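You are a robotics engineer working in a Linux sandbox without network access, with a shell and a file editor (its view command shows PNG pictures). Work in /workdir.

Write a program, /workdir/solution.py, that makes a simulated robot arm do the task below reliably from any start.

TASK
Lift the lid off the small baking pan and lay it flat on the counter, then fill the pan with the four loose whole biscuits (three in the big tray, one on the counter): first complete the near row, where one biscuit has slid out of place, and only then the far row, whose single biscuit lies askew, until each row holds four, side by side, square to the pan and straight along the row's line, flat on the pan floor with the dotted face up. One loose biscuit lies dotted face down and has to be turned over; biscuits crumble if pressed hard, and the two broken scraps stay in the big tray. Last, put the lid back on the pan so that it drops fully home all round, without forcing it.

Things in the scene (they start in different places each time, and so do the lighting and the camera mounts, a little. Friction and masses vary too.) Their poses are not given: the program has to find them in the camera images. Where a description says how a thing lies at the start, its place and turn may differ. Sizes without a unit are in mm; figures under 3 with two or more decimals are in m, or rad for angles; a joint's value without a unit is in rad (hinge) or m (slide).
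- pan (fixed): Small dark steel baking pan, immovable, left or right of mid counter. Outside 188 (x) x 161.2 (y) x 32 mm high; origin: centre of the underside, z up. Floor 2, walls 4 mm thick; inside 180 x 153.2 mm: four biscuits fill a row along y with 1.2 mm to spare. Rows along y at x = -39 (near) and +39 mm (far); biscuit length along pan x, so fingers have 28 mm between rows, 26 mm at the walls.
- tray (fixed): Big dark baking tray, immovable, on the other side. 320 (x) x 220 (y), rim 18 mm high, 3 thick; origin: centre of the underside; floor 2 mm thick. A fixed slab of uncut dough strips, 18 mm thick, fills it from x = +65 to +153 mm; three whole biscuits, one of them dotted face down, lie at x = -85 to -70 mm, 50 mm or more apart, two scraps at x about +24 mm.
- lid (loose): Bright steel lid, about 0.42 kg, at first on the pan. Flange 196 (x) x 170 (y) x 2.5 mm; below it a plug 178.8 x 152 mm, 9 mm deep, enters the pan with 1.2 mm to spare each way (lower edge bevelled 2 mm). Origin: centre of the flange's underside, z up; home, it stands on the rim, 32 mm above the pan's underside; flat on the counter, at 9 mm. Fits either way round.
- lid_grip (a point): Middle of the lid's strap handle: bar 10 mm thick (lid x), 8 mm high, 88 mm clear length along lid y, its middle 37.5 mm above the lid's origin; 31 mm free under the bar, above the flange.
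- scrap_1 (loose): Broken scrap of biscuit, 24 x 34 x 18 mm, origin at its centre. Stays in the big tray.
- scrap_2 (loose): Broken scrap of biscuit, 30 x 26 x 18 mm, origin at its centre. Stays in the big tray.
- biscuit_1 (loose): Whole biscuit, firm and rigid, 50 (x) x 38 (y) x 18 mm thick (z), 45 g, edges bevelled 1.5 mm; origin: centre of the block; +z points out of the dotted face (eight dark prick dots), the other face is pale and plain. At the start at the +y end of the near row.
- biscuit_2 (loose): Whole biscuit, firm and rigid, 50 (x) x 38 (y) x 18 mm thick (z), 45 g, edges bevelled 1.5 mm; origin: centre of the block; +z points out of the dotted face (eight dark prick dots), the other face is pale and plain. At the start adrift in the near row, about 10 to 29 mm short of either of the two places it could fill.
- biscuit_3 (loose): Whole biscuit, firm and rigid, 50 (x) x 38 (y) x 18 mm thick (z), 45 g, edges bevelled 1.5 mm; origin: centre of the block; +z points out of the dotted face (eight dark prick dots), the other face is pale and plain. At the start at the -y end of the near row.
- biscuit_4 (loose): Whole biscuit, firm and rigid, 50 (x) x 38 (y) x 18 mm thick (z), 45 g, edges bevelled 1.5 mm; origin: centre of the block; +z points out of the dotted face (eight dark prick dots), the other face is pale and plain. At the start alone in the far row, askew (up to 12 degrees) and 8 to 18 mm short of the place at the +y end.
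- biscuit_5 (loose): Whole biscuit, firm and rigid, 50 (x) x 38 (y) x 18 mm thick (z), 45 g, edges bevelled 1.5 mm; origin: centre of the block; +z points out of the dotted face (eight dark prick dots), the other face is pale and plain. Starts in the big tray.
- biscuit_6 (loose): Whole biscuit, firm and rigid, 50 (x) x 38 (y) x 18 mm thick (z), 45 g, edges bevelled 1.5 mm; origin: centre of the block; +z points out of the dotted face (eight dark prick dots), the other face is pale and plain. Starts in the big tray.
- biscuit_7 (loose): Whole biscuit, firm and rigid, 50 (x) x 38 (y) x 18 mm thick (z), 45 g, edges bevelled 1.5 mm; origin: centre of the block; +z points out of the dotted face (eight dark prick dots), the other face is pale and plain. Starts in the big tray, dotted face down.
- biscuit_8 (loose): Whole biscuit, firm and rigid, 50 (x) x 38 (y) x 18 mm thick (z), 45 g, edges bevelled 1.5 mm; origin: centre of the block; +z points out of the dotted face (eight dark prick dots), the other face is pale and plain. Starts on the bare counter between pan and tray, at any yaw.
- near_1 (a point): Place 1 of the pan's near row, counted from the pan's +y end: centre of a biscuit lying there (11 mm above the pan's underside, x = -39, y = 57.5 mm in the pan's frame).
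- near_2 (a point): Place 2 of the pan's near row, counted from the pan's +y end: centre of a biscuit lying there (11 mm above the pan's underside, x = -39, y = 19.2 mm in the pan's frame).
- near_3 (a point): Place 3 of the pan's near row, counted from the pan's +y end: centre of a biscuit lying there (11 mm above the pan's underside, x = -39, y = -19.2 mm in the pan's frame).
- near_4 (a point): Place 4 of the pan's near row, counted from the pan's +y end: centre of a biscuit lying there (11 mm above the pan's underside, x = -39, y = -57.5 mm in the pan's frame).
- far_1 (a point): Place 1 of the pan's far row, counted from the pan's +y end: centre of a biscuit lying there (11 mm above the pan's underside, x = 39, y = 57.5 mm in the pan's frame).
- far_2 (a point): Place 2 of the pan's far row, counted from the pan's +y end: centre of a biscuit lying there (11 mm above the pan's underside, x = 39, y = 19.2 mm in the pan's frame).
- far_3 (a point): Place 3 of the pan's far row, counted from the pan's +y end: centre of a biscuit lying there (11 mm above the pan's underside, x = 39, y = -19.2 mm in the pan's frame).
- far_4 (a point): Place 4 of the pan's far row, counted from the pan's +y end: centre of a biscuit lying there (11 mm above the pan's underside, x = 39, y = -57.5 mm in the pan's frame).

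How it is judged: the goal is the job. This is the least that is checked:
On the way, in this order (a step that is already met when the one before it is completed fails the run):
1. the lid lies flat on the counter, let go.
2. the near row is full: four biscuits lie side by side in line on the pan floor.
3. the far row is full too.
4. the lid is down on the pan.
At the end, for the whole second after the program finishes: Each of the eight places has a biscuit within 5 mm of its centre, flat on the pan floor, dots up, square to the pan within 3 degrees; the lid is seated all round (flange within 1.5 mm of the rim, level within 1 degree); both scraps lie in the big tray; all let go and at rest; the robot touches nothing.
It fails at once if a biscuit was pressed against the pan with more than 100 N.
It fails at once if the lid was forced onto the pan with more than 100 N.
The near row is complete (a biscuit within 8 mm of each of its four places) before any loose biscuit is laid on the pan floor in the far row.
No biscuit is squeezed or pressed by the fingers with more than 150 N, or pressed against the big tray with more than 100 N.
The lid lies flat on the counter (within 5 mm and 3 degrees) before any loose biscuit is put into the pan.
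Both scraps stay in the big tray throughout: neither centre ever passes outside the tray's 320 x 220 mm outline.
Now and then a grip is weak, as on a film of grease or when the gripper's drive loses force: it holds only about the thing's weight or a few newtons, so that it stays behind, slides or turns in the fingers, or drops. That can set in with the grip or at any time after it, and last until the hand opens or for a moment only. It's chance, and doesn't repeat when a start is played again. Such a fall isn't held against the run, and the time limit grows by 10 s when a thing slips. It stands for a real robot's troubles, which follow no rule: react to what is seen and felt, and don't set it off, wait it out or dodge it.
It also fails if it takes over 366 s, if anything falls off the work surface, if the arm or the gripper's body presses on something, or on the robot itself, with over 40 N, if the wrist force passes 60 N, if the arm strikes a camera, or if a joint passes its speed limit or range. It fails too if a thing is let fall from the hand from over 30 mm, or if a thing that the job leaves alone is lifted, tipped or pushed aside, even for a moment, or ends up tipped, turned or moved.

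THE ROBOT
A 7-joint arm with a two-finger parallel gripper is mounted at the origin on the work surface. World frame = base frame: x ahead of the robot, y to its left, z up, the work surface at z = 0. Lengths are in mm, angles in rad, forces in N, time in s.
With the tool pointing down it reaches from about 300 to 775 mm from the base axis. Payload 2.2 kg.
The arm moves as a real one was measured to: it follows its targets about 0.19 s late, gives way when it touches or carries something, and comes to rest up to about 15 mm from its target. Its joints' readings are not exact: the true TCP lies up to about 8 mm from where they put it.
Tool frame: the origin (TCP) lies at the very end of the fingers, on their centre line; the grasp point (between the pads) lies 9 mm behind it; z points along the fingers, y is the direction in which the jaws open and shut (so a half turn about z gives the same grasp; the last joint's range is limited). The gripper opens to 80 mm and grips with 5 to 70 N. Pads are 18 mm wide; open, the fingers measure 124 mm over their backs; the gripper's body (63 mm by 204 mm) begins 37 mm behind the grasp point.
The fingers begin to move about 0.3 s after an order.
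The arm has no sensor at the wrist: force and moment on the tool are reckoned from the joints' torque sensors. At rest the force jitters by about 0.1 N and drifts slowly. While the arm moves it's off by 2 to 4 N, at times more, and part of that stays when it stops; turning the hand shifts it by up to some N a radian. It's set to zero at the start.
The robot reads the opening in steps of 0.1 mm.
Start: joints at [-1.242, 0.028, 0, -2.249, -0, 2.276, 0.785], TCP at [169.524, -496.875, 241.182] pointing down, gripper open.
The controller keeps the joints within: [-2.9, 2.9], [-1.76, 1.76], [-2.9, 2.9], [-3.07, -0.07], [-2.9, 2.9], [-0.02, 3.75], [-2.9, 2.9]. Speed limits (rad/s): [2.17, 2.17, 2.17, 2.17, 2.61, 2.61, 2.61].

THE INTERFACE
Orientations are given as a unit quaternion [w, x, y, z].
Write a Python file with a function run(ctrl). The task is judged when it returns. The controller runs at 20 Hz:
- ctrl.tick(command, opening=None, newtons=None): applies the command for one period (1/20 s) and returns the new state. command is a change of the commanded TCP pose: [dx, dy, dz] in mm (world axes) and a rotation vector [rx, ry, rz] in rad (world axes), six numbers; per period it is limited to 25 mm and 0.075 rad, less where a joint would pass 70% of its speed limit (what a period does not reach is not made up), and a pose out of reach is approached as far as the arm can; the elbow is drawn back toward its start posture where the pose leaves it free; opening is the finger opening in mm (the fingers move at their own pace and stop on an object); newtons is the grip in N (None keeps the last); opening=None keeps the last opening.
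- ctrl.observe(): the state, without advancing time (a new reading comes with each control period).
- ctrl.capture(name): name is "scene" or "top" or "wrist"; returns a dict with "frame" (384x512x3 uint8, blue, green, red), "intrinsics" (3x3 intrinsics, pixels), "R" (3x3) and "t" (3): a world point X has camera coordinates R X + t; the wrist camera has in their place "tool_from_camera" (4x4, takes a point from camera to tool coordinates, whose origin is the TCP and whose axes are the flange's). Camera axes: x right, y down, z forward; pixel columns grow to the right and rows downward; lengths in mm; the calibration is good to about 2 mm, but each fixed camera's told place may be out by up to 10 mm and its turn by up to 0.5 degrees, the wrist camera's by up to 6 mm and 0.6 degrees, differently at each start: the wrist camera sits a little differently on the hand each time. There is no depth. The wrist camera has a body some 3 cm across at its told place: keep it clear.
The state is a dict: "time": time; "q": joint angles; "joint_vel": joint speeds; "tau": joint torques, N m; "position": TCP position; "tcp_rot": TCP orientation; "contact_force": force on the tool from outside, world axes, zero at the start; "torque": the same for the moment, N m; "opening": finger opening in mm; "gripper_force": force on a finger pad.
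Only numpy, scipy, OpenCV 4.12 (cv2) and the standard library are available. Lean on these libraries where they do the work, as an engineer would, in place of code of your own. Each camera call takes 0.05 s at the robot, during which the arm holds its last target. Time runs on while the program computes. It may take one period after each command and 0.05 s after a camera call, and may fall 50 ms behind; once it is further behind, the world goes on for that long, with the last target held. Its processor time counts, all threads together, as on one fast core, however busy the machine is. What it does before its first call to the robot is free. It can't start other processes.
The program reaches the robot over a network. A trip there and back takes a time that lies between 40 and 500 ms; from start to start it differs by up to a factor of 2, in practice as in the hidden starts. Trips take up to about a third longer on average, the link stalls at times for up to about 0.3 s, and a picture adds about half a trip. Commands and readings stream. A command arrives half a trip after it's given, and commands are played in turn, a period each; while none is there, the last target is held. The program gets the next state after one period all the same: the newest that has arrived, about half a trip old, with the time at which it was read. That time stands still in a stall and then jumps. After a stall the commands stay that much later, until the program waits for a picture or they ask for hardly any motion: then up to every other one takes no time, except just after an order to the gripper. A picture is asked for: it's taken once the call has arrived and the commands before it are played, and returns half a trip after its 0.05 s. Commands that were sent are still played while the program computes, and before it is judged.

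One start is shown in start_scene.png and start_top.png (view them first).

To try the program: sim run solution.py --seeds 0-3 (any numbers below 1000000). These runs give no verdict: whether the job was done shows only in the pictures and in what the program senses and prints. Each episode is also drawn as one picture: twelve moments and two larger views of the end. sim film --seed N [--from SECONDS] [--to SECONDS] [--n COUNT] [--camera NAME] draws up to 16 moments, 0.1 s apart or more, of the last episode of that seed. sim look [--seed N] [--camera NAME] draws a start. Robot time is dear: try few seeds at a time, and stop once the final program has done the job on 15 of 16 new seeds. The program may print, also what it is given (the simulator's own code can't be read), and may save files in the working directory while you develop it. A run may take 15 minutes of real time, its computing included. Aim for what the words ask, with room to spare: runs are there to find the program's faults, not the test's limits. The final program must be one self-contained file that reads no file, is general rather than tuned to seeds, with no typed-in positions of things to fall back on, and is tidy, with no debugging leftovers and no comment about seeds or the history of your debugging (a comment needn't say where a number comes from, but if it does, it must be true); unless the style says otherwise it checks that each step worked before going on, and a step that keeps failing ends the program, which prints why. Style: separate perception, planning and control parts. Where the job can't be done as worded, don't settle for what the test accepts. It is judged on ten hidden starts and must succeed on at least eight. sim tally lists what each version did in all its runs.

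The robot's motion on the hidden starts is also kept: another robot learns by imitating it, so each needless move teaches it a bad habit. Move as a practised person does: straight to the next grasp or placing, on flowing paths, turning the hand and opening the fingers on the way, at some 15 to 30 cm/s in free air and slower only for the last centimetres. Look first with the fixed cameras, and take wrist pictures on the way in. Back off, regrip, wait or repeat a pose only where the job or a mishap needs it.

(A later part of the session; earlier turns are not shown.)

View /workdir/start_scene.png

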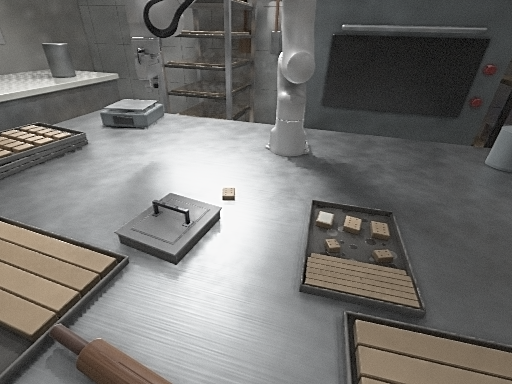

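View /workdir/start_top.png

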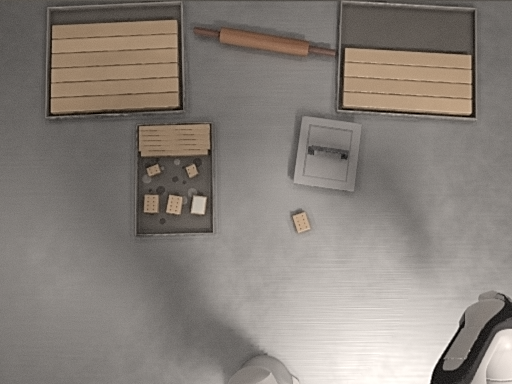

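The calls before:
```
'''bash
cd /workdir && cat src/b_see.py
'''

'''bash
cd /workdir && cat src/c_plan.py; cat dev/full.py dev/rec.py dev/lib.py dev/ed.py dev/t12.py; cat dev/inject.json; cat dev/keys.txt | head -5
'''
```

```text
# ======================================================================== perception

class View:
    """A picture together with the pose of the camera that took it."""

    def __init__(self, shot, camera, tool=None):
        self.colour = shot["frame"].astype(np.float32)
        self.gray = self.colour.mean(axis=2)
        self.intrinsics = np.asarray(shot["intrinsics"], float)
        self.camera, self.tool = camera, tool
        self.hidden = np.zeros(self.gray.shape, np.uint8)
        blue, green, red = cv2.split(cv2.GaussianBlur(self.colour, (0, 0), 0.8))
        warmth = (red - blue) / (red + green + blue + 20)
        self.warmth = warmth - np.percentile(warmth[::4, ::4], 30)   # steel is near 0, dough near 0.1

    def project(self, points):
        rays = (np.asarray(points) - self.camera[:3, 3]) @ self.camera[:3, :3] @ self.intrinsics.T
        return rays[:, :2] / np.maximum(rays[:, 2:], 1.0)

    def cast(self, pixels, plane):
        """Where pixels' rays meet the xy plane of a frame, in that frame."""
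        camera = inverse(plane) @ self.camera
        rays = np.c_[pixels, np.ones(len(pixels))] @ inverse(self.intrinsics).T @ camera[:3, :3].T
        return camera[:3, 3] - rays * camera[2, 3] / rays[:, 2:]

    def rectify(self, image, plane, half, step):
        """The image as it lies on the xy plane of a frame: columns along x, rows along y."""
        local = inverse(self.camera) @ plane @ pose((-half[0], -half[1], 0))
        homography = self.intrinsics @ np.c_[local[:3, :2] * step, local[:3, 3]]
        size = (int(2 * half[0] / step) + 1, int(2 * half[1] / step) + 1)
        return cv2.warpPerspective(image, homography, size, flags=cv2.INTER_LINEAR | cv2.WARP_INVERSE_MAP)

    def outline(self, points):
        """Mask of the convex body with these corners."""
        mask = np.zeros_like(self.hidden)
        hull = cv2.convexHull(np.round(self.project(points) * 8).astype(np.int32))
        return cv2.fillConvexPoly(mask, hull, 1, shift=3)

    def hide(self, points):
        self.hidden |= self.outline(points)

    def shows(self, pixels):
        height, width = self.gray.shape
        u, v = np.clip(np.round(pixels), 0, (width - 1, height - 1)).astype(int).T
        return (u > 3) & (u < width - 4) & (v > 3) & (v < height - 4) & (self.hidden[v, u] == 0)


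def fixed_view(shot):
    world_to_camera = np.eye(4)
    world_to_camera[:3, :3], world_to_camera[:3, 3] = shot["R"], shot["t"]
    return View(shot, inverse(world_to_camera))


def wrist_view(shot, tool, mount, opening):
    """A wrist picture with the hand's own parts marked as hidden."""
    view = View(shot, tool @ mount, tool)
    for side in (-1, 1):
        finger = [(x, side * (opening / 2 + y), z) for x in (-10, 11)
                  for y, z in ((-1, 0), (15, 0), (-1, -21), (4, -50), (32, -50))]
        view.hide(apply(tool, finger))
    view.hide(apply(tool, box((22, 100, 3)) + (-8, 0, -51)))
    return view


def edge(start, end, brighter, signed=True, spacing=4.0):
    """Points along an edge: position, direction, the way to its brighter side, and if that is known."""
    start, end = np.array(start, float), np.array(end, float)
    length = np.linalg.norm(end - start)
    count = max(3, int(length / spacing))
    points = start + np.outer((np.arange(count) + 0.5) / count, end - start)
    return np.c_[points, np.tile(np.r_[(end - start) / length, brighter, signed], (count, 1))]


def ring(half, z, brighter, spacing=4.0):
    """Edge points round a rectangle that is brighter outside (1), inside (-1) or either (0)."""
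    corners = rectangle(half, z)
    sides = []
    for start, end in zip(corners, np.roll(corners, -1, axis=0)):
        along = (end - start) / np.linalg.norm(end - start)
        outward = np.cross(along, (0, 0, 1))
        sides.append(edge(start + 2 * along, end - 2 * along, outward * (brighter or 1), brighter != 0, spacing))
    return np.vstack(sides)


def edge_normals(project, edges):
    pixels = project(edges[:, :3])
    along = project(edges[:, :3] + edges[:, 3:6]) - pixels
    normal = along[:, ::-1] * (1, -1) / np.linalg.norm(along, axis=1, keepdims=True)
    side = np.sum((project(edges[:, :3] + edges[:, 6:9]) - pixels) * normal, axis=1, keepdims=True)
    return pixels, normal * np.where(side < 0, -1, 1)


def find_steps(image, pixels, normal, signed, reach):
    """Offset along each normal of the likeliest step in brightness, and its contrast."""
    offsets = np.arange(-reach - 1, reach + 1.01, 0.5)
    grid = pixels[:, None] + offsets[:, None] * normal[:, None]
    along = (normal[:, ::-1] * (1, -1))[:, None]
    profile = np.mean([cv2.remap(image, (grid + k * along).astype(np.float32), None, cv2.INTER_LINEAR,
                                 borderMode=cv2.BORDER_REPLICATE) for k in (-2, -1, 0, 1, 2)], axis=0)
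    slope = (profile[:, 2:] - profile[:, :-2]) / (profile.mean(axis=1, keepdims=True) + 10)
    slope = np.where(signed[:, None] > 0, slope, np.abs(slope))
    inner = slope[:, 1:-1]
    peaks = np.where((inner >= slope[:, :-2]) & (inner >= slope[:, 2:]), inner, 0)
    best = np.argmax(np.sqrt(np.maximum(peaks, 0)) * np.exp(-0.5 * (offsets[2:-2] / reach) ** 2), axis=1)
    rows = np.arange(len(pixels))
    before, peak, after = (slope[rows, best + k] for k in range(3))
    fraction = np.clip(0.5 * (after - before) / np.maximum(2 * peak - before - after, 1e-6), -0.5, 0.5)
    return offsets[2 + best] + 0.5 * fraction, peaks[rows, best]


def fit_edges(view, image, edges, place, spread, reaches):
    """Fit model edges to an image.

    place(step) gives the model's pose for a step from the first guess, whose parts are
    expected to stay within spread. Returns the step and the share of visible edge confirmed.
    """
    spread = np.asarray(spread, float)
    step, share = np.zeros(len(spread)), 0.0
    for reach in reaches:
        frame = place(step * spread)
        pixels, normal = edge_normals(lambda points: view.project(apply(frame, points)), edges)
        offset, contrast = find_steps(image, pixels, normal, edges[:, 9], reach)
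        visible = view.shows(pixels)
        use = visible & (contrast > 0.025)
        if use.sum() < 12:
            return step * spread, 0.0
        points, normal, found = edges[use, :3], normal[use], (pixels + offset[:, None] * normal)[use]
        noise = 0.12 * reach

        def misses(trial):
            return np.sum((view.project(apply(place(trial * spread), points)) - found) * normal, axis=1)

        for _ in range(2):
            weight = 1 / noise / np.sqrt(1 + (misses(step) / (2.5 * noise)) ** 2)
            step = least_squares(lambda trial: np.r_[misses(trial) * weight, trial], step,
                                 method="lm", xtol=1e-3, ftol=1e-3).x
        share = np.sum(np.abs(misses(step)) < 0.7) / visible.sum()
    return step * spread, share


def fit_pose(view, image, edges, guess, spread, reaches):
    step, share = fit_edges(view, image, edges, lambda s: nudged(guess, s), spread, reaches)
    return nudged(guess, step), share


def paint(layers, half, step, yaw):
    """A template of rectangles (half sizes, centre, value) turned by yaw."""
    radius = int(np.ceil(half / step))
    x, y = np.meshgrid(*[np.arange(-radius, radius + 1) * step] * 2)
    x, y = x * np.cos(yaw) + y * np.sin(yaw), y * np.cos(yaw) - x * np.sin(yaw)
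    template = np.zeros(x.shape, np.float32)
    for size, centre, value in layers:
        inside = np.minimum(size[0] - np.abs(x - centre[0]), size[1] - np.abs(y - centre[1]))
        template += value * np.clip(inside / step + 0.5, 0, 1)
    return template


def correlate(image, template):
    return cv2.filter2D(image, -1, template, borderType=cv2.BORDER_CONSTANT)


def peak_pose(scores, yaws, plane, half, step):
    """The pose at the highest of scores[yaw, row, column], and that score."""
    k, row, column = np.unravel_index(np.argmax(scores), scores.shape)
    return plane @ level(column * step - half[0], row * step - half[1], 0, yaws[k]), scores[k, row, column]


# ---------------------------------------------------------------- the wrist camera's mount

FINGERTIP = [   # straight bits of a black fingertip's outline: from, to, brighter side, if that is sure
    ((6.0, 1.5, -1.4), (6.0, 7.5, -1.4), (1, 0, 0), True),
    ((-8.1, 1.5, -19.4), (-8.1, 7.5, -19.4), (-1, 0, 0), False),
    ((6.9, 9.9, -2.4), (9.4, 8.75, -18.4), (0, 1, 0), True),
    ((6.9, 7.7, -19.4), (-7.1, 7.7, -19.4), (0, 1, 0), False),
    ((-1.1, 0.6, -1.4), (-5.1, -0.2, -1.4), (0, -1, 0), True),
    ((-7.6, -0.45, -12.4), (-7.6, -0.5, -18.4), (0, -1, 0), True),
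]


def finger_edges(opening):
    """Outline of both fingertips in the tool frame."""
    half = np.array([0, opening / 2, 0])
    return np.vstack([edge((start + half) * mirror, (end + half) * mirror, brighter * mirror, sure, 1.0)
                      for mirror in np.array([(1, 1, 1), (1, -1, 1)]) for start, end, brighter, sure in FINGERTIP])


def calibrate_mount(shot, opening):
    """Correct the wrist camera's told mount by where the fingertips show in its picture."""
    told = np.asarray(shot["tool_from_camera"], float)
    view = View(shot, told)
    edges = finger_edges(opening)
    smooth = cv2.GaussianBlur(np.log(view.gray + 10), (0, 0), 1.5)
    slope = np.dstack([cv2.Sobel(smooth, cv2.CV_32F, 1, 0), cv2.Sobel(smooth, cv2.CV_32F, 0, 1)])
    _, normal = edge_normals(view.project, edges[::2])
    across = np.stack(np.meshgrid(*[np.arange(-8, 8.1, 0.5)] * 2), -1).reshape(-1, 2)
    starts = []
    for depth in np.arange(-7.5, 7.6, 1.5):
        shifts = np.c_[across, np.full(len(across), depth)] @ told[:3, :3].T
        pixels = view.project((edges[::2, :3] + shifts[:, None]).reshape(-1, 3)).reshape(len(shifts), -1, 2)
        rise = np.sum(cv2.remap(slope, pixels.astype(np.float32), None, cv2.INTER_LINEAR) * normal, axis=2)
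        score = np.tanh(np.where(edges[::2, 9] > 0, rise, np.abs(rise)) / 0.8).sum(axis=1)
        starts.append((score.max(), shifts[score.argmax()]))
    fits = []
    for _, shift in sorted(starts, key=lambda start: -start[0])[:3]:
        def place(step):    # the fingers as moved against the told camera, turning about that camera
            return nudged(pose(shift) @ told, step) @ inverse(told)

        step, share = fit_edges(view, view.gray, edges, place, [3, 3, 3] + [0.3 * DEG] * 3, (4, 4, 2.5, 2))
        fits.append((inverse(place(step)) @ told, share))
    return max(fits, key=lambda fit: fit[1])


def levelled_mount(mount, tool, flat_thing):
    """The mount turned about the fingertips so that a thing known to lie level is seen level."""
    turn = np.cross(flat_thing[:3, 2], (0, 0, 1))
    return pose(rotvec=tool[:3, :3].T @ turn) @ mount


# ---------------------------------------------------------------- lid, pan and tray

LID_EDGES = np.vstack([ring(GROOVE_OUTSIDE, GROOVE_Z, 1), ring(GROOVE_INSIDE, GROOVE_Z, -1), ring(LID, LID_TOP, 0)])


def search_lid(view, guess, half, yaws, step=2.5):
    """Best match of the lid's groove and dark handle within half of a guess, in the guess's plane."""
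    light = np.log(view.gray + 10)
    usable = ((view.hidden == 0) & (view.warmth < 0.04)).astype(np.float32)
    area = (half[0] + 100, half[1] + 100)
    maps = []
    for height, width, full in ((LID_TOP, 5, 0.06), (HANDLE_Z, 11, 0.35)):
        plane = guess @ level(0, 0, height)
        flat = view.rectify(cv2.GaussianBlur(light, (0, 0), 0.6), plane, area, step)
        darker = cv2.morphologyEx(flat, cv2.MORPH_BLACKHAT, np.ones((width, width), np.uint8))
        maps.append(np.minimum(darker / full, 1) * view.rectify(usable, plane, area, step))
    scores = []
    for yaw in yaws:
        groove = paint([((76, 63), (0, 0), 1), ((70, 57), (0, 0), -1)], 100, step, yaw)
        plain = paint([((92, 79), (0, 0), 1), ((80, 67), (0, 0), -1), ((20, 52), (46, 0), 1),
                       ((20, 52), (-46, 0), 1)], 122, step, yaw)
        bar = paint([(HANDLE, (0, 0), 1)], 56, step, yaw)
        scores.append(correlate(maps[0], groove / groove.sum()) - correlate(maps[0], plain / plain.sum())
                      + 0.6 * correlate(maps[1], bar / bar.sum()))
    margin = int(100 / step)
    return peak_pose(np.array(scores)[:, margin:-margin, margin:-margin], yaws, guess, half, step)


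def fit_lid(view, guess):
    """The lid's pose in a wrist picture from a guess good to some mm, and how well it fits."""
    return fit_pose(view, view.gray, LID_EDGES, guess, [6, 6, 8, 4 * DEG, 4 * DEG, 3 * DEG], (12, 9, 6, 3, 2))


def find_lid(view, guess, within, turn):
    """The lid in a wrist picture, up to within mm and turn rad from a guess; None if not seen.

    Leaning and other heights are tried only if the guess's own plane gives no good fit.
    """
    planes = [np.zeros(6)] + [(0, 0, z, 0, 0, 0) for z in (-14, 14)]
    planes += [(0, 0, 0, 11 * DEG * np.cos(k), 11 * DEG * np.sin(k), 0) for k in np.arange(8) * np.pi / 4]
    best, best_share = None, 0.5
    for plane in planes:
        rough, _ = search_lid(view, nudged(guess, plane), (within, within), np.arange(-turn, turn + 0.01, 3 * DEG))
        lid, share = fit_lid(view, rough)
        if share > best_share:
            best, best_share = lid, share
        if best_share > 0.7:
            break
    return best


def fit_pan(view, guess):
    """The pan's pose from the inner edge of its rim, from a guess good to a mm or two; None if not seen."""
    spread = [1.0, 1.0, 0.5, 0.02 * DEG, 0.02 * DEG, 0.5 * DEG]
    pan, share = fit_pose(view, view.gray, ring(PAN_INSIDE, PAN_RIM, 0, 3), guess, spread, (4, 3, 2))
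    return flattened(pan) if share > 0.55 else None


def search_tray(view, zone, half, step=4.0):
    """The tray's pose from its warm floor and the slab of dough at its far end; None if not seen."""
    area = (half[0] + 200, half[1] + 200)
    shade = np.interp(view.warmth, (0.003, 0.022, 0.05, 0.08), (0, 0.5, 0.5, 1)).astype(np.float32)
    flat = view.rectify(shade, zone @ level(0, 0, TRAY_RIM), area, step)
    yaws = np.arange(-30, 30.1, 2) * DEG
    slab, slab_centre = (np.ptp(SLAB_X) / 2, TRAY[1] - 4), (np.mean(SLAB_X), 0)
    scores = []
    for yaw in yaws:
        template = paint([(TRAY, (0, 0), 0.5), (slab, slab_centre, 0.5)], 200, step, yaw)
        scores.append(cv2.matchTemplate(flat, template, cv2.TM_CCOEFF_NORMED))
    tray, score = peak_pose(np.array(scores), yaws, zone, half, step)
    return tray if score > 0.6 else None


# ---------------------------------------------------------------- biscuits

FACE_DOWN = pose(rotvec=(np.pi, 0, 0))


def search_biscuits(view, zone, half, count, on_dark, step=2.5):
    """Rough poses of up to count biscuits lying flat within half of a zone, seen from high above."""
    plane, area, margin = zone @ level(0, 0, BISCUIT[2]), (half[0] + 45, half[1] + 45), int(45 / step)
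    dough = view.rectify(np.clip((view.warmth - 0.025) / 0.05, 0, 1).astype(np.float32), plane, area, step)
    signal = 0.3 * dough + view.rectify(np.log(view.gray + 10), plane, area, step) if on_dark else dough
    yaws = np.arange(-90, 90, 7.5) * DEG
    scores = []
    for yaw in yaws:
        face, outer = (paint([(BISCUIT[:2] / 2 + grown, (0, 0), 1)], 45, step, yaw) for grown in (0, 8))
        scores.append(correlate(signal, face / face.sum() - (outer - face) / (outer - face).sum()))
    scores = np.array(scores)[:, margin:-margin, margin:-margin]
    rows, columns = np.indices(scores.shape[1:])
    found = []
    for _ in range(count):
        top, score = peak_pose(scores, yaws, plane, half, step)
        if score > 0.25:
            pale = view.rectify(view.warmth, top, (10, 10), step).mean() < 0.055
            found.append(top @ level(0, 0, -BISCUIT[2] / 2) @ (FACE_DOWN if pale else np.eye(4)))
            x, y, _ = (inverse(plane) @ top)[:3, 3]
            scores[:, np.hypot(columns * step - half[0] - x, rows * step - half[1] - y) < 38] = 0
    return found


def search_loose_biscuits(view, tray, pan):
    """The three biscuits in the tray's near half and the one on the counter between tray and pan."""
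    in_tray = search_biscuits(view, tray @ level(-78, 0, TRAY_FLOOR), (35, TRAY[1] - 20), 3, on_dark=True)
    beside = tray @ level(0, np.sign(pan[1, 3] - tray[1, 3]) * (TRAY[1] + 220), 0)
    return search_biscuits(view, beside, (190, 200), 1, on_dark=False) + in_tray


def find_dots(view):
    """Centres of the dark prick dots in a wrist picture, in pixels."""
    smooth = cv2.GaussianBlur(view.colour[..., 1:].mean(axis=2), (0, 0), 0.8) + 5
    depth = 1 - smooth / cv2.morphologyEx(smooth, cv2.MORPH_CLOSE, cv2.getStructuringElement(cv2.MORPH_ELLIPSE, (13, 13)))
    nearby = cv2.dilate(depth, np.ones((9, 9), np.uint8))
    on_dough = cv2.GaussianBlur(view.warmth, (0, 0), 3) > 0.03
    weight = np.clip((depth / (nearby + 1e-6) - 0.4) / 0.3, 0, 1) * (nearby > 0.1) * on_dough
    _, labels, stats, _ = cv2.connectedComponentsWithStats((weight > 0).astype(np.uint8))
    width, height, area = stats[:, 2:].T
    round_blob = (area >= 5) & (area <= 130) & (area > 0.55 * width * height)
    round_blob &= np.maximum(width, height) < 2.4 * np.minimum(width, height)
    return np.reshape(center_of_mass(weight, labels, np.flatnonzero(round_blob)), (-1, 2))[:, ::-1]


def dotted_biscuits(view, dots, plane, lean=2 * DEG):
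    """Poses of the biscuits whose dotted faces lie in or near the xy plane of a frame."""
    if len(dots) < 6:
        return []
    flat = view.cast(dots, plane)[:, :2]
    tree = cKDTree(flat)
    points, pattern = flat @ (1, 1j), DOTS[:, :2] @ (1, 1j)
    apart = np.abs(points[:, None] - points)
    first, second = np.nonzero((apart > 17.5) & (apart < 26.5))     # two dots along a line, with one between
    turns = np.tile((points[second] - points[first]) / 22, 2)
    centres = np.tile(points[first], 2) - turns * np.repeat(pattern[:2], len(first))
    expected = centres[:, None] + turns[:, None] * pattern
    miss, nearest = tree.query(np.dstack([expected.real, expected.imag]))
    matched = miss < 2.2
    whole = (matched.sum(axis=1) >= 6) & matched[:, [0, 4]].any(axis=1) & matched[:, [3, 7]].any(axis=1)
    spread = np.array([5, 5, 15, lean, lean, 5 * DEG])
    biscuits, taken = [], set()
    for k in sorted(np.flatnonzero(whole), key=lambda k: np.minimum(miss[k], 3).sum()):
        own = nearest[k, matched[k]]
        if taken & set(own):
            continue
        guess = plane @ level(centres[k].real, centres[k].imag, -DOTS[0, 2], np.angle(turns[k]))

        def misses(step):
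            seen = view.project(apply(nudged(guess, step * spread), DOTS[matched[k]]))
            return np.r_[(seen - dots[own]).ravel() / 0.08, step]

        fit = least_squares(misses, np.zeros(6), loss="soft_l1", f_scale=2.0, xtol=1e-4, ftol=1e-4)
        if np.median(np.abs(fit.fun[:-6])) < 4:
            biscuits.append(nudged(guess, fit.x * spread))
            taken |= set(own)
    return biscuits


def leaning_biscuits(view, dots, plane):
    """Biscuits whose dotted faces lean up to about 45 degrees from a plane, or lie well above it."""
    planes = [plane @ level(0, 0, 17)]
    planes += [plane @ pose((0, 0, 6), 25 * DEG * np.array([np.cos(k), np.sin(k), 0])) for k in np.arange(8) * np.pi / 4]
    found = []
    for trial in planes:
        found += [biscuit for biscuit in dotted_biscuits(view, dots, trial, 20 * DEG)
                  if all(np.linalg.norm(biscuit[:3, 3] - other[:3, 3]) > 15 for other in found)]
    return found


def dots_off(view, dots, biscuits):
    """The dots that do not belong to these biscuits."""
    if not biscuits or not len(dots):
        return dots
    own = view.project(np.vstack([apply(biscuit, DOTS) for biscuit in biscuits]))
    return dots[cKDTree(own).query(dots)[0] > 3]


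def laid_level(view, biscuit, z=None):
    """The biscuit taken as level and, if z is given, slid along the line of sight to that height."""
    face, eye = apply(biscuit, DOTS.mean(axis=0)), view.camera[:3, 3]
    if z is not None:
        face = eye + (face - eye) * (z + DOTS[0, 2] - eye[2]) / (face[2] - eye[2])
    return level(*face[:2], face[2] - DOTS[0, 2], yaw_of(biscuit))


def held_biscuit(view, dots, expected):
    """The biscuit between the fingers, which may have slid or turned there; None if its dots do not show."""
    between = np.abs(view.cast(dots, view.tool @ level(0, 0, -14))[:, 1]) < 24
    for turn in (0, -15, 15, -32, 32, -50, 50):
        plane = nudged(expected, (0, 0, 0, turn * DEG, 0, 0)) @ level(0, 0, DOTS[0, 2])
        for biscuit in dotted_biscuits(view, dots[between], plane, 8 * DEG):
            x, y, z = (inverse(view.tool) @ biscuit)[:3, 3]
            if abs(y) < 2.5 and np.hypot(x, z - GRASP_POINT[2]) < 24:
                return facing(biscuit, yaw_of(expected))
    return None


def pale_biscuit(view, guess, within, step=1.5):
    """A biscuit lying dots down near a guess, by its pale face in a rim of dough; None if there is none."""
    plane, half = flattened(guess) @ level(0, 0, BISCUIT[2] / 2), (within, within)
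    flat = view.rectify(np.clip(view.warmth / 0.08, 0, 1).astype(np.float32), plane, (within + 33, within + 33), step)
    yaws, margin, scores = np.arange(-90, 90, 5) * DEG, int(33 / step), []
    for yaw in yaws:
        inner, face, whole = (paint([(size, (0, 0), 1)], 33, step, yaw) for size in ((20, 14), PALE_FACE, BISCUIT / 2))
        scores.append(correlate(flat, (whole - face) / (whole - face).sum() - inner / inner.sum()))
    face, score = peak_pose(np.array(scores)[:, margin:-margin, margin:-margin], yaws, plane, half, step)
    if score < 0.25:
        return None
    blue = view.colour[..., 0]
    signal = np.maximum(blue, 0.72 * np.median(view.rectify(blue, face, (18, 12), 2)))
    face, share = fit_pose(view, signal, ring(PALE_FACE, 0, -1, 2), face, [3, 3, 4, DEG, DEG, 5 * DEG], (5, 3, 2))
    return flattened(face) @ level(0, 0, -BISCUIT[2] / 2) @ FACE_DOWN if share > 0.5 else None


def biscuit_shapes(view, floor, ignore):
    """Biscuits lying or standing on a floor, by their outlines alone, leaving out the masked ones."""
    directions = np.array([np.cos(np.arange(24) * np.pi / 12), np.sin(np.arange(24) * np.pi / 12)])
    corners = box(BISCUIT / 2 - 0.4)
    stances = [level(0, 0, BISCUIT[2] / 2), pose((0, 0, BISCUIT[1] / 2), (-np.pi / 2, 0, 0)),
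               level(0, 0, BISCUIT[0] / 2, np.pi / 2) @ pose(rotvec=(0, np.pi / 2, 0))]
    mask = ((view.warmth > 0.05) & (view.hidden == 0) & (ignore == 0)).astype(np.uint8)
    found = []
    for contour in cv2.findContours(mask, cv2.RETR_EXTERNAL, cv2.CHAIN_APPROX_SIMPLE)[0]:
        hull = cv2.convexHull(contour)[:, 0]
        outline = view.cast(hull, level(0, 0, floor + BISCUIT[2] / 2))[:, :2]
        if not 900 < cv2.contourArea(outline.astype(np.float32)) < 5500:
            continue
        reach = (hull @ directions).max(axis=0)

        def misses(place, stance):
            pixels = view.project(apply(level(*place[:2], floor, place[2]) @ stance, corners))
            return (pixels @ directions).max(axis=0) - reach

        fits = [(least_squares(misses, (*outline.mean(axis=0), yaw), args=(stance,), method="lm", xtol=1e-4), stance)
                for stance in stances for yaw in (0, np.pi / 3, -np.pi / 3)]
        fit, stance = min(fits, key=lambda pair: pair[0].cost)
        if np.std(fit.fun) < 0.06 * np.ptp(hull, axis=0).max():
            found.append(level(*fit.x[:2], floor, wrap(fit.x[2])) @ stance)
    return found
```

```text
# ======================================================================== planning

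PERIOD = 0.05
FAST, CARRY, NEAR, CLOSE, SLOW = 280.0, 250.0, 150.0, 55.0, 30.0    # mm/s
TURN_SPEED = np.array([1.15, 0.8, 0.8])     # rad/s of yaw, tilt and roll
CRUISE = 68.0                               # height of the grasp point at which hand and biscuit clear everything
TOOL_DOWN = pose(rotvec=(np.pi, 0, 0))

# A biscuit is turned over in two quarter turns of the hand about the line of its pinch.
FIRST_TILT, SECOND_TILT, QUARTER = -30 * DEG, -40 * DEG, 90 * DEG


# ---------------------------------------------------------------- waypoints and paths

def hand_pose(point):
    """Tool pose for a waypoint: the grasp point's x, y, z, then yaw, tilt (camera up) and roll."""
    return (level(*point[:4]) @ TOOL_DOWN @ pose(rotvec=(0, point[4], 0)) @ pose(rotvec=(point[5], 0, 0))
            @ pose(-GRASP_POINT))


def waypoint(tool):
    yaw, tilt, roll = Rotation.from_matrix((tool @ TOOL_DOWN)[:3, :3]).as_euler("ZYX")
    return np.r_[apply(tool, GRASP_POINT), wrap(yaw - 70 * DEG, 2 * np.pi) + 70 * DEG, -tilt, roll]


def over(frame, x=0.0, y=0.0, z=0.0, tilt=0.0):
    """Waypoint at a point of a frame, jaws along its x axis and camera on its +y side."""
    return waypoint(frame @ hand_pose((x, y, z, np.pi / 2, tilt, 0)))


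def handy(frame):
    """The frame or its half turn, whichever keeps the last joint well within its range."""
    return facing(frame, 0.4 * np.arctan2(frame[1, 3], frame[0, 3]) - 15 * DEG)


def at_height(point, z):
    return np.r_[point[:2], z, point[3:]]


def raised(point, z):
    return at_height(point, point[2] + z)


def route(start, goal, height, speed):
    """Three legs: up to the height, across, and down to the goal."""
    if np.linalg.norm(goal[:2] - start[:2]) < 6:
        height = min(height, max(start[2], goal[2]))
    return [(at_height(start, max(start[2], height)), NEAR), (at_height(goal, max(goal[2], height)), speed),
            (goal, NEAR)]


def round_the_base(start, goal):
    """Legs from start to goal that bow outward where a straight line would fold the arm tight."""
    line = np.linspace(start, goal, 9)[1:]
    line[:-1, :2] *= np.maximum(420 / np.linalg.norm(line[:-1, :2], axis=1, keepdims=True), 1)
    return [(point, FAST) for point in line]


def timed_path(start, legs):
    """One waypoint per period along the legs, with corners and ends smoothed, and the leg each lies on."""
    corners = np.array([start] + [point for point, _ in legs])
    moves = np.diff(corners, axis=0)
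    times = np.maximum(np.linalg.norm(moves[:, :3], axis=1) / [speed for _, speed in legs],
                       np.linalg.norm(moves[:, 3:] / TURN_SPEED, axis=1))
    times = np.r_[0, np.cumsum(times + 1e-6)]
    window = np.hanning(15)[1:-1]
    clock = np.arange(-6 * PERIOD, times[-1] + 6.5 * PERIOD, PERIOD)
    points = np.array([np.interp(clock, times, axis) for axis in corners.T]).T
    points = convolve1d(points, window / window.sum(), axis=0, mode="nearest")
    points[-1] = corners[-1]
    return points, np.clip(np.searchsorted(times, clock) - 1, 0, len(legs) - 1)


# ---------------------------------------------------------------- grasps

def dots_up(biscuit):
    return biscuit[2, 2] > 0.6


def dots_down(biscuit):
    return biscuit[2, 2] < -0.6


def pinch_of(biscuit):
    """Level frame at a biscuit's centre with x along its best pinch, its width there, and its height."""
    axis = 0 if abs(biscuit[2, 0]) < 0.7 else 1
    frame = handy(level(*biscuit[:3, 3], np.arctan2(biscuit[1, axis], biscuit[0, axis])))
    return frame, BISCUIT[axis], np.abs(biscuit[2, :3]) @ BISCUIT


def as_gripped(tool, thing, axis):
    """The thing's pose in the tool frame once the jaws have centred and squared it along this axis."""
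    held = inverse(tool) @ thing
    along = held[:3, axis] * np.sign(held[1, axis])
    held[:3, :3] = pose(rotvec=np.cross(along, (0, 1, 0)))[:3, :3] @ held[:3, :3]
    return held


def lowest(tool, held):
    """Height of the lowest corner of the fingertips and the held biscuit."""
    tips = apply(tool, rectangle((8.5, 38)))
    return min(tips[:, 2].min(), apply(tool @ held, box(BISCUIT / 2))[:, 2].min())


# ---------------------------------------------------------------- free places on the counter

@dataclass
class Obstacle:
    frame: np.ndarray
    half: tuple
    height: float


def counter_grid(step):
    x, y = np.meshgrid(np.arange(130, 600, step), np.arange(-600, 601, step))
    return np.c_[x.ravel(), y.ravel()]


def clear_of(obstacles, centres, yaw, points, margin):
    """For each centre, whether the points set there and turned by yaw stay clear of the obstacles."""
    turned = apply(level(0, 0, 0, yaw), points)
    clear = np.ones(len(centres), bool)
    for obstacle in obstacles:
        low = turned[turned[:, 2] < obstacle.height + 12, :2]
        if len(low):
            clear &= distance_outside(obstacle.frame, obstacle.half, centres[:, None] + low).min(axis=1) > margin
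    return clear


def lid_site(pan, tray, obstacles):
    """The nearest free place for the lid that is out of the way between tray and pan."""
    centres = counter_grid(10.0)
    radius = np.linalg.norm(centres, axis=1)
    side = np.sign(pan[1, 3] - tray[1, 3])
    centres = centres[(radius > 410) & (radius < 670) & (side * (centres[:, 1] - pan[1, 3]) > 0)
                      & (centres[:, 0] < pan[0, 3] + 10)]
    outline = np.vstack([ring(LID, 0, 0, 18)[:, :3], rectangle(LID), (0, 0, 0)])
    centres = centres[clear_of(obstacles, centres, yaw_of(pan), outline, 35)]
    if not len(centres):
        raise Failure("no free place on the counter for the lid")
    return level(*centres[np.argmin(np.linalg.norm(centres - pan[:2, 3], axis=1))], pan[2, 3], yaw_of(pan))


def turning_envelope():
    """Low points of hand, camera and wrist while a biscuit is turned over at the origin."""
    body = [(x, y, z) for x in (-32, 32) for y in np.linspace(-102, 102, 7) for z in (-46, -110)]
    camera = [(75 + x, -15 + y, -94 + z) for x, y, z in box((18, 18, 18))]
    wrist = [(x, y, z) for x in (-50, 50) for y in (-40, 40) for z in (-110, -160)]
    points = np.vstack([apply(hand_pose((0, 0, z, np.pi / 2, tilt, 0)), body + camera + wrist)
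                        for tilt, z in ((FIRST_TILT + QUARTER, 25), (SECOND_TILT, 23), (SECOND_TILT + QUARTER, 14))])
    return np.vstack([points[points[:, 2] < 65], box((55, 40, 0))])


def can_turn_at(centres, yaw, obstacles, margin):
    """For each centre, whether there is room and a comfortable posture for turning a biscuit over."""
    radius, askew = np.linalg.norm(centres, axis=1), yaw - np.arctan2(centres[:, 1], centres[:, 0])
    fit = (radius > 400) & (radius < 600) & (askew > -22 * DEG) & (askew < 25 * DEG)
    fit[fit] = clear_of(obstacles, centres[fit], yaw, turning_envelope(), margin)
    return fit


def turning_site(start, pan, obstacles):
    """The place for turning a biscuit over that is least out of the way from start to the pan."""
    grid, options = counter_grid(20.0), []
    radius = np.linalg.norm(grid, axis=1)
    way = np.linalg.norm(grid - start[:2, 3], axis=1) + np.linalg.norm(grid - pan[:2, 3], axis=1)
    for yaw in np.arange(-45, 46, 15) * DEG:
        cost = way + 100 * abs(wrap(yaw - yaw_of(pan))) + 2 * np.maximum(450 - radius, 0)
        options += [(cost[k], *grid[k], yaw) for k in np.flatnonzero(can_turn_at(grid, yaw, obstacles, 18))]
    if not options:
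        raise Failure("no free place on the counter to turn a biscuit over")
    _, x, y, yaw = min(options)
    return level(x, y, pan[2, 3], yaw)


# ---------------------------------------------------------------- the rows (poses in the pan's frame)

LYING_Z = PAN_FLOOR + BISCUIT[2] / 2


@dataclass
class Step:
    """Bring a biscuit to a place of the pan."""
    place: np.ndarray           # its pose there
    pack: int                   # the way along y in which it is pushed home; 0 where it fills the last gap
    shift: np.ndarray = None    # the biscuit to move there within the row, if any
    stray: np.ndarray = None    # the biscuit to use because it lies in the pan's way, if any


def on_pan_floor(biscuit):
    return abs(biscuit[2, 3] - LYING_Z) < 2.5 and lean_of(biscuit) < 5 * DEG


def row_places(biscuits, row):
    """The biscuits that lie in a row, by the number of the place each is nearest to."""
    lying = [b for b in biscuits if on_pan_floor(b) and abs(b[0, 3] - ROW_X[row]) < 13 and abs(yaw_of(b)) < 25 * DEG]
    _, places = linear_sum_assignment(np.subtract.outer([b[1, 3] for b in lying], PLACE_Y) ** 2)
    return dict(zip(places, lying))


def is_home(biscuit, row, place, last):
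    """Whether a biscuit may stay; while others must still fit in, it has to leave them room."""
    off = np.abs(biscuit[:2, 3] - (ROW_X[row], PLACE_Y[place]))
    return off[0] < 2.2 and off[1] < (3.0 if last else 1.6) and abs(yaw_of(biscuit)) < (2.0 if last else 1.5) * DEG


def next_step(biscuits, row):
    """What the row needs next; None when it is complete and nothing lies astray in the pan."""
    taken = row_places(biscuits, row)
    in_rows = [b for other in ROW_X for b in row_places(biscuits, other).values()]
    strays = sorted((b for b in biscuits if not any(b is other for other in in_rows)), key=lambda b: -b[2, 3])
    wrong = [k for k in (0, 3, 1, 2) if k in taken and not is_home(taken[k], row, k, len(taken) == 4)]
    empty = [k for k in (0, 3, 1, 2) if k not in taken]
    if not wrong and not empty:
        return None
    shifting = bool(wrong) and not (strays and empty)
    k = wrong[0] if shifting else empty[0]
    walls = {-1: PAN_INSIDE[1] + BISCUIT[1] / 2, 4: -PAN_INSIDE[1] - BISCUIT[1] / 2}
    before, after = (taken[j][1, 3] if j in taken else walls.get(j) for j in (k - 1, k + 1))
    if before is not None and after is not None and before - after < 2 * BISCUIT[1] + 6:
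        y, pack = (before + after) / 2, 0
    else:
        pack = 1 if k < 2 else -1
        if (before, after)[k >= 2] is None and (before, after)[k < 2] is not None:
            pack = -pack
        y = PLACE_Y[k]
    return Step(level(ROW_X[row], y, LYING_Z), pack, taken[k] if shifting else None,
                strays[0] if strays and not shifting else None)



_run=run
def show(T): return np.round(np.r_[T[:3,3],Rotation.from_matrix(T[:3,:3]).as_euler('ZYX',degrees=True)],2)
def _wrap(cls,name,after=None):
    f=getattr(cls,name)
    def g(self,*a,**k):
        _R.notes.append((len(_R.log),name)); r=f(self,*a,**k)
        if after: after(self,r,a)
        return r
    setattr(cls,name,g)
def _sv(s,r,a): print('   %.1f pan'%s.arm.state['time'],show(s.pan)[:4],' '.join('(%.1f %.1f %.1f %.1f)'%tuple(show(b)[:4]) for b in sorted(s.packed,key=lambda b:(b[0,3]>0,-b[1,3]))))
def run(ctrl):
    global _R
    np.set_printoptions(precision=2,suppress=True,linewidth=200)
    _R=r=Inject(ctrl); oi=Arm.__init__
    def init(self,c): oi(self,c); r.arm=self
    Arm.__init__=init
    _wrap(Job,'survey',_sv)
    _wrap(Job,'lower_into_gap',lambda s,r,a:print('   gap',r,(waypoint(s.arm.measured())-a[0])*[1,1,1,57,57,57],'held',show(s.held)))
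    _wrap(Job,'lid_is_home',lambda s,r,a:print('   seat',show(inverse(s.pan)@s.lid)))
    _wrap(Job,'set_down',lambda s,r,a:print('   down',show(r)))
    _wrap(Job,'approach',lambda s,r,a:print('   seen',show(r),'guess off',(r-a[0])[:3,3]))
    for n in 'take_lid seat_lid pinch stand_up lay_flat shift put_in seek recover_lid recover_biscuit set_aside'.split(): _wrap(Job,n)
    try: _run(r)
    finally: r.save('f')
import pickle as _pk, time as _tm
class Rec:
    def __init__(s,c): s.c=c; s.log=[]; s.pics=[]; s.arm=None; s.notes=[]
    def observe(s): return s.c.observe()
    def tick(s,cmd,**k):
        st=s.c.tick(cmd,**k); a=s.arm
        s.log.append(dict(st,cmd=np.array(cmd),grip=k,**(dict(ref=hand_pose(a.point),model=a.model.pose,err=a.error.copy(),qc=a.model.commanded.copy(),qm=a.model.joints.copy(),cpose=a.model.command.copy(),load=a.load) if a else {}))); return st
    def capture(s,n):
        c=s.c.capture(n); s.pics.append(dict(c,name=n,after=s.c.observe(),i=len(s.log))); return c
    def save(s,tag):
        k=int(abs(s.pics[0]['t'][0])*1000); _pk.dump((s.log,s.pics,s.notes),open(f'data/{tag}_{k}.pkl','wb')); print('saved',k)

import json as _js, os as _os
class Inject(Rec):
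    """Test only: opens the fingers for a moment some ticks into the n-th grip."""
    def __init__(s,c): Rec.__init__(s,c); s.n=0; s.since=0; s.was=False; s.order=None; s.plan=None; s.left=0
    def tick(s,cmd,**k):
        if s.plan is None:
            key=str(int(abs(s.pics[0]['t'][0])*1000)); s.plan=_js.load(open('dev/inject.json')).get(key,[]) if _os.path.exists('dev/inject.json') else []
        if k.get('opening') is not None: s.order=k['opening']
        h=bool(s.arm.held_width)
        if h and not s.was: s.n+=1; s.since=0
        s.was=h; s.since+=1
        for n,t,dur,gap in s.plan:
            if h and n==s.n and t==s.since: s.left=dur+1; s.w=s.arm.held_width+gap; print('   INJECT grip',n,'at',round(s.arm.state['time'],1),s.arm.point[:3])
        if s.left: s.left-=1; k=dict(k,opening=s.w if s.left else s.order)
        return Rec.tick(s,cmd,**k)
import pickle,glob,time,sys
sys.path.insert(0,'dev')
from plot import plot
exec(''.join(open('src/'+f).read() for f in ('a_base.py','b_see.py','c_plan.py','d_ctl.py','e_job.py')))
np.set_printoptions(precision=2,suppress=True,linewidth=200)
def meas(s): return pose(s['position'],Rotation.from_quat(s['tcp_rot'],scalar_first=True).as_rotvec())
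def show(T): return np.r_[T[:3,3],Rotation.from_matrix(T[:3,:3]).as_euler('ZYX',degrees=True)]
def draw(im,v,P,c=(0,0,255),s=1): cv2.polylines(im,[((v.project(P)+.5)*s*8-4).astype(np.int32)],True,c,1,cv2.LINE_AA,3)
def sheet(ims,n,fn='pics/z.png'):
    ims=list(ims)
    while len(ims)%n: ims.append(ims[0]*0)
    cv2.imwrite(fn,np.vstack([np.hstack(ims[i:i+n]) for i in range(0,len(ims),n)]))
def sub(f,*pairs):
    s=open(f).read()
    for a,b in pairs:
        assert s.count(a)==1,(f,a,s.count(a)); s=s.replace(a,b)
    open(f,'w').write(s)
def rep(f,start,end,new):
    s=open(f).read(); assert s.count(start)==1,(start,s.count(start)); a=s.index(start); b=s.index(end,a); open(f,'w').write(s[:a]+new+s[b:])
exec(open('dev/lib.py').read())
k=sys.argv[1]; log,pics,notes=pickle.load(open(f'data/f_{k}.pkl','rb'))
for a,b,fn in ((0,700,'z'),(1050,1800,'z2')):
    L=log[a:b]; G=lambda k:np.array([l[k] for l in L]); t=np.arange(len(L))*.05
    W=np.array([waypoint(meas(l)) for l in L]); R=np.array([waypoint(l['ref']) for l in L])
    plot(t,[('z',np.clip(np.c_[W[:,2],R[:,2]],0,130)),('speed',np.c_[np.clip(np.linalg.norm(np.gradient(W[:,:3],.05,axis=0),axis=1),0,400),np.linalg.norm(np.gradient(R[:,:3],.05,axis=0),axis=1)]),('cmd',G('cmd')[:,:3]),('cmdr',G('cmd')[:,3:]),('F',G('contact_force')),('open',np.c_[G('opening'),G('gripper_force')])],f'pics/{fn}.png',H=220)
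for k in sys.argv[1:]:
  log,pics,notes=pickle.load(open(f'data/f_{k}.pkl','rb'))
  print([(p['i'],round(np.linalg.norm(kinematics(p['after']['q'])[1][:3]@p['after']['joint_vel'])*1e3,1),round(np.linalg.norm(twist(meas(p['after']),log[p['i']-1]['ref'])[:3]),1)) for p in pics[2:]])
{"14193": [[1, 16, 8, 14], [4, 30, 8, 8], [7, 10, 8, 8]], "12700": [[3, 50, 8, 8], [8, 38, 8, 8]], "5101": [[5, 48, 8, 8], [9, 22, 8, 8]], "16084": [[7, 18, 8, 8], [11, 24, 8, 14]]}100 14193
101 12700
102 5101
103 16084
104 7233
```

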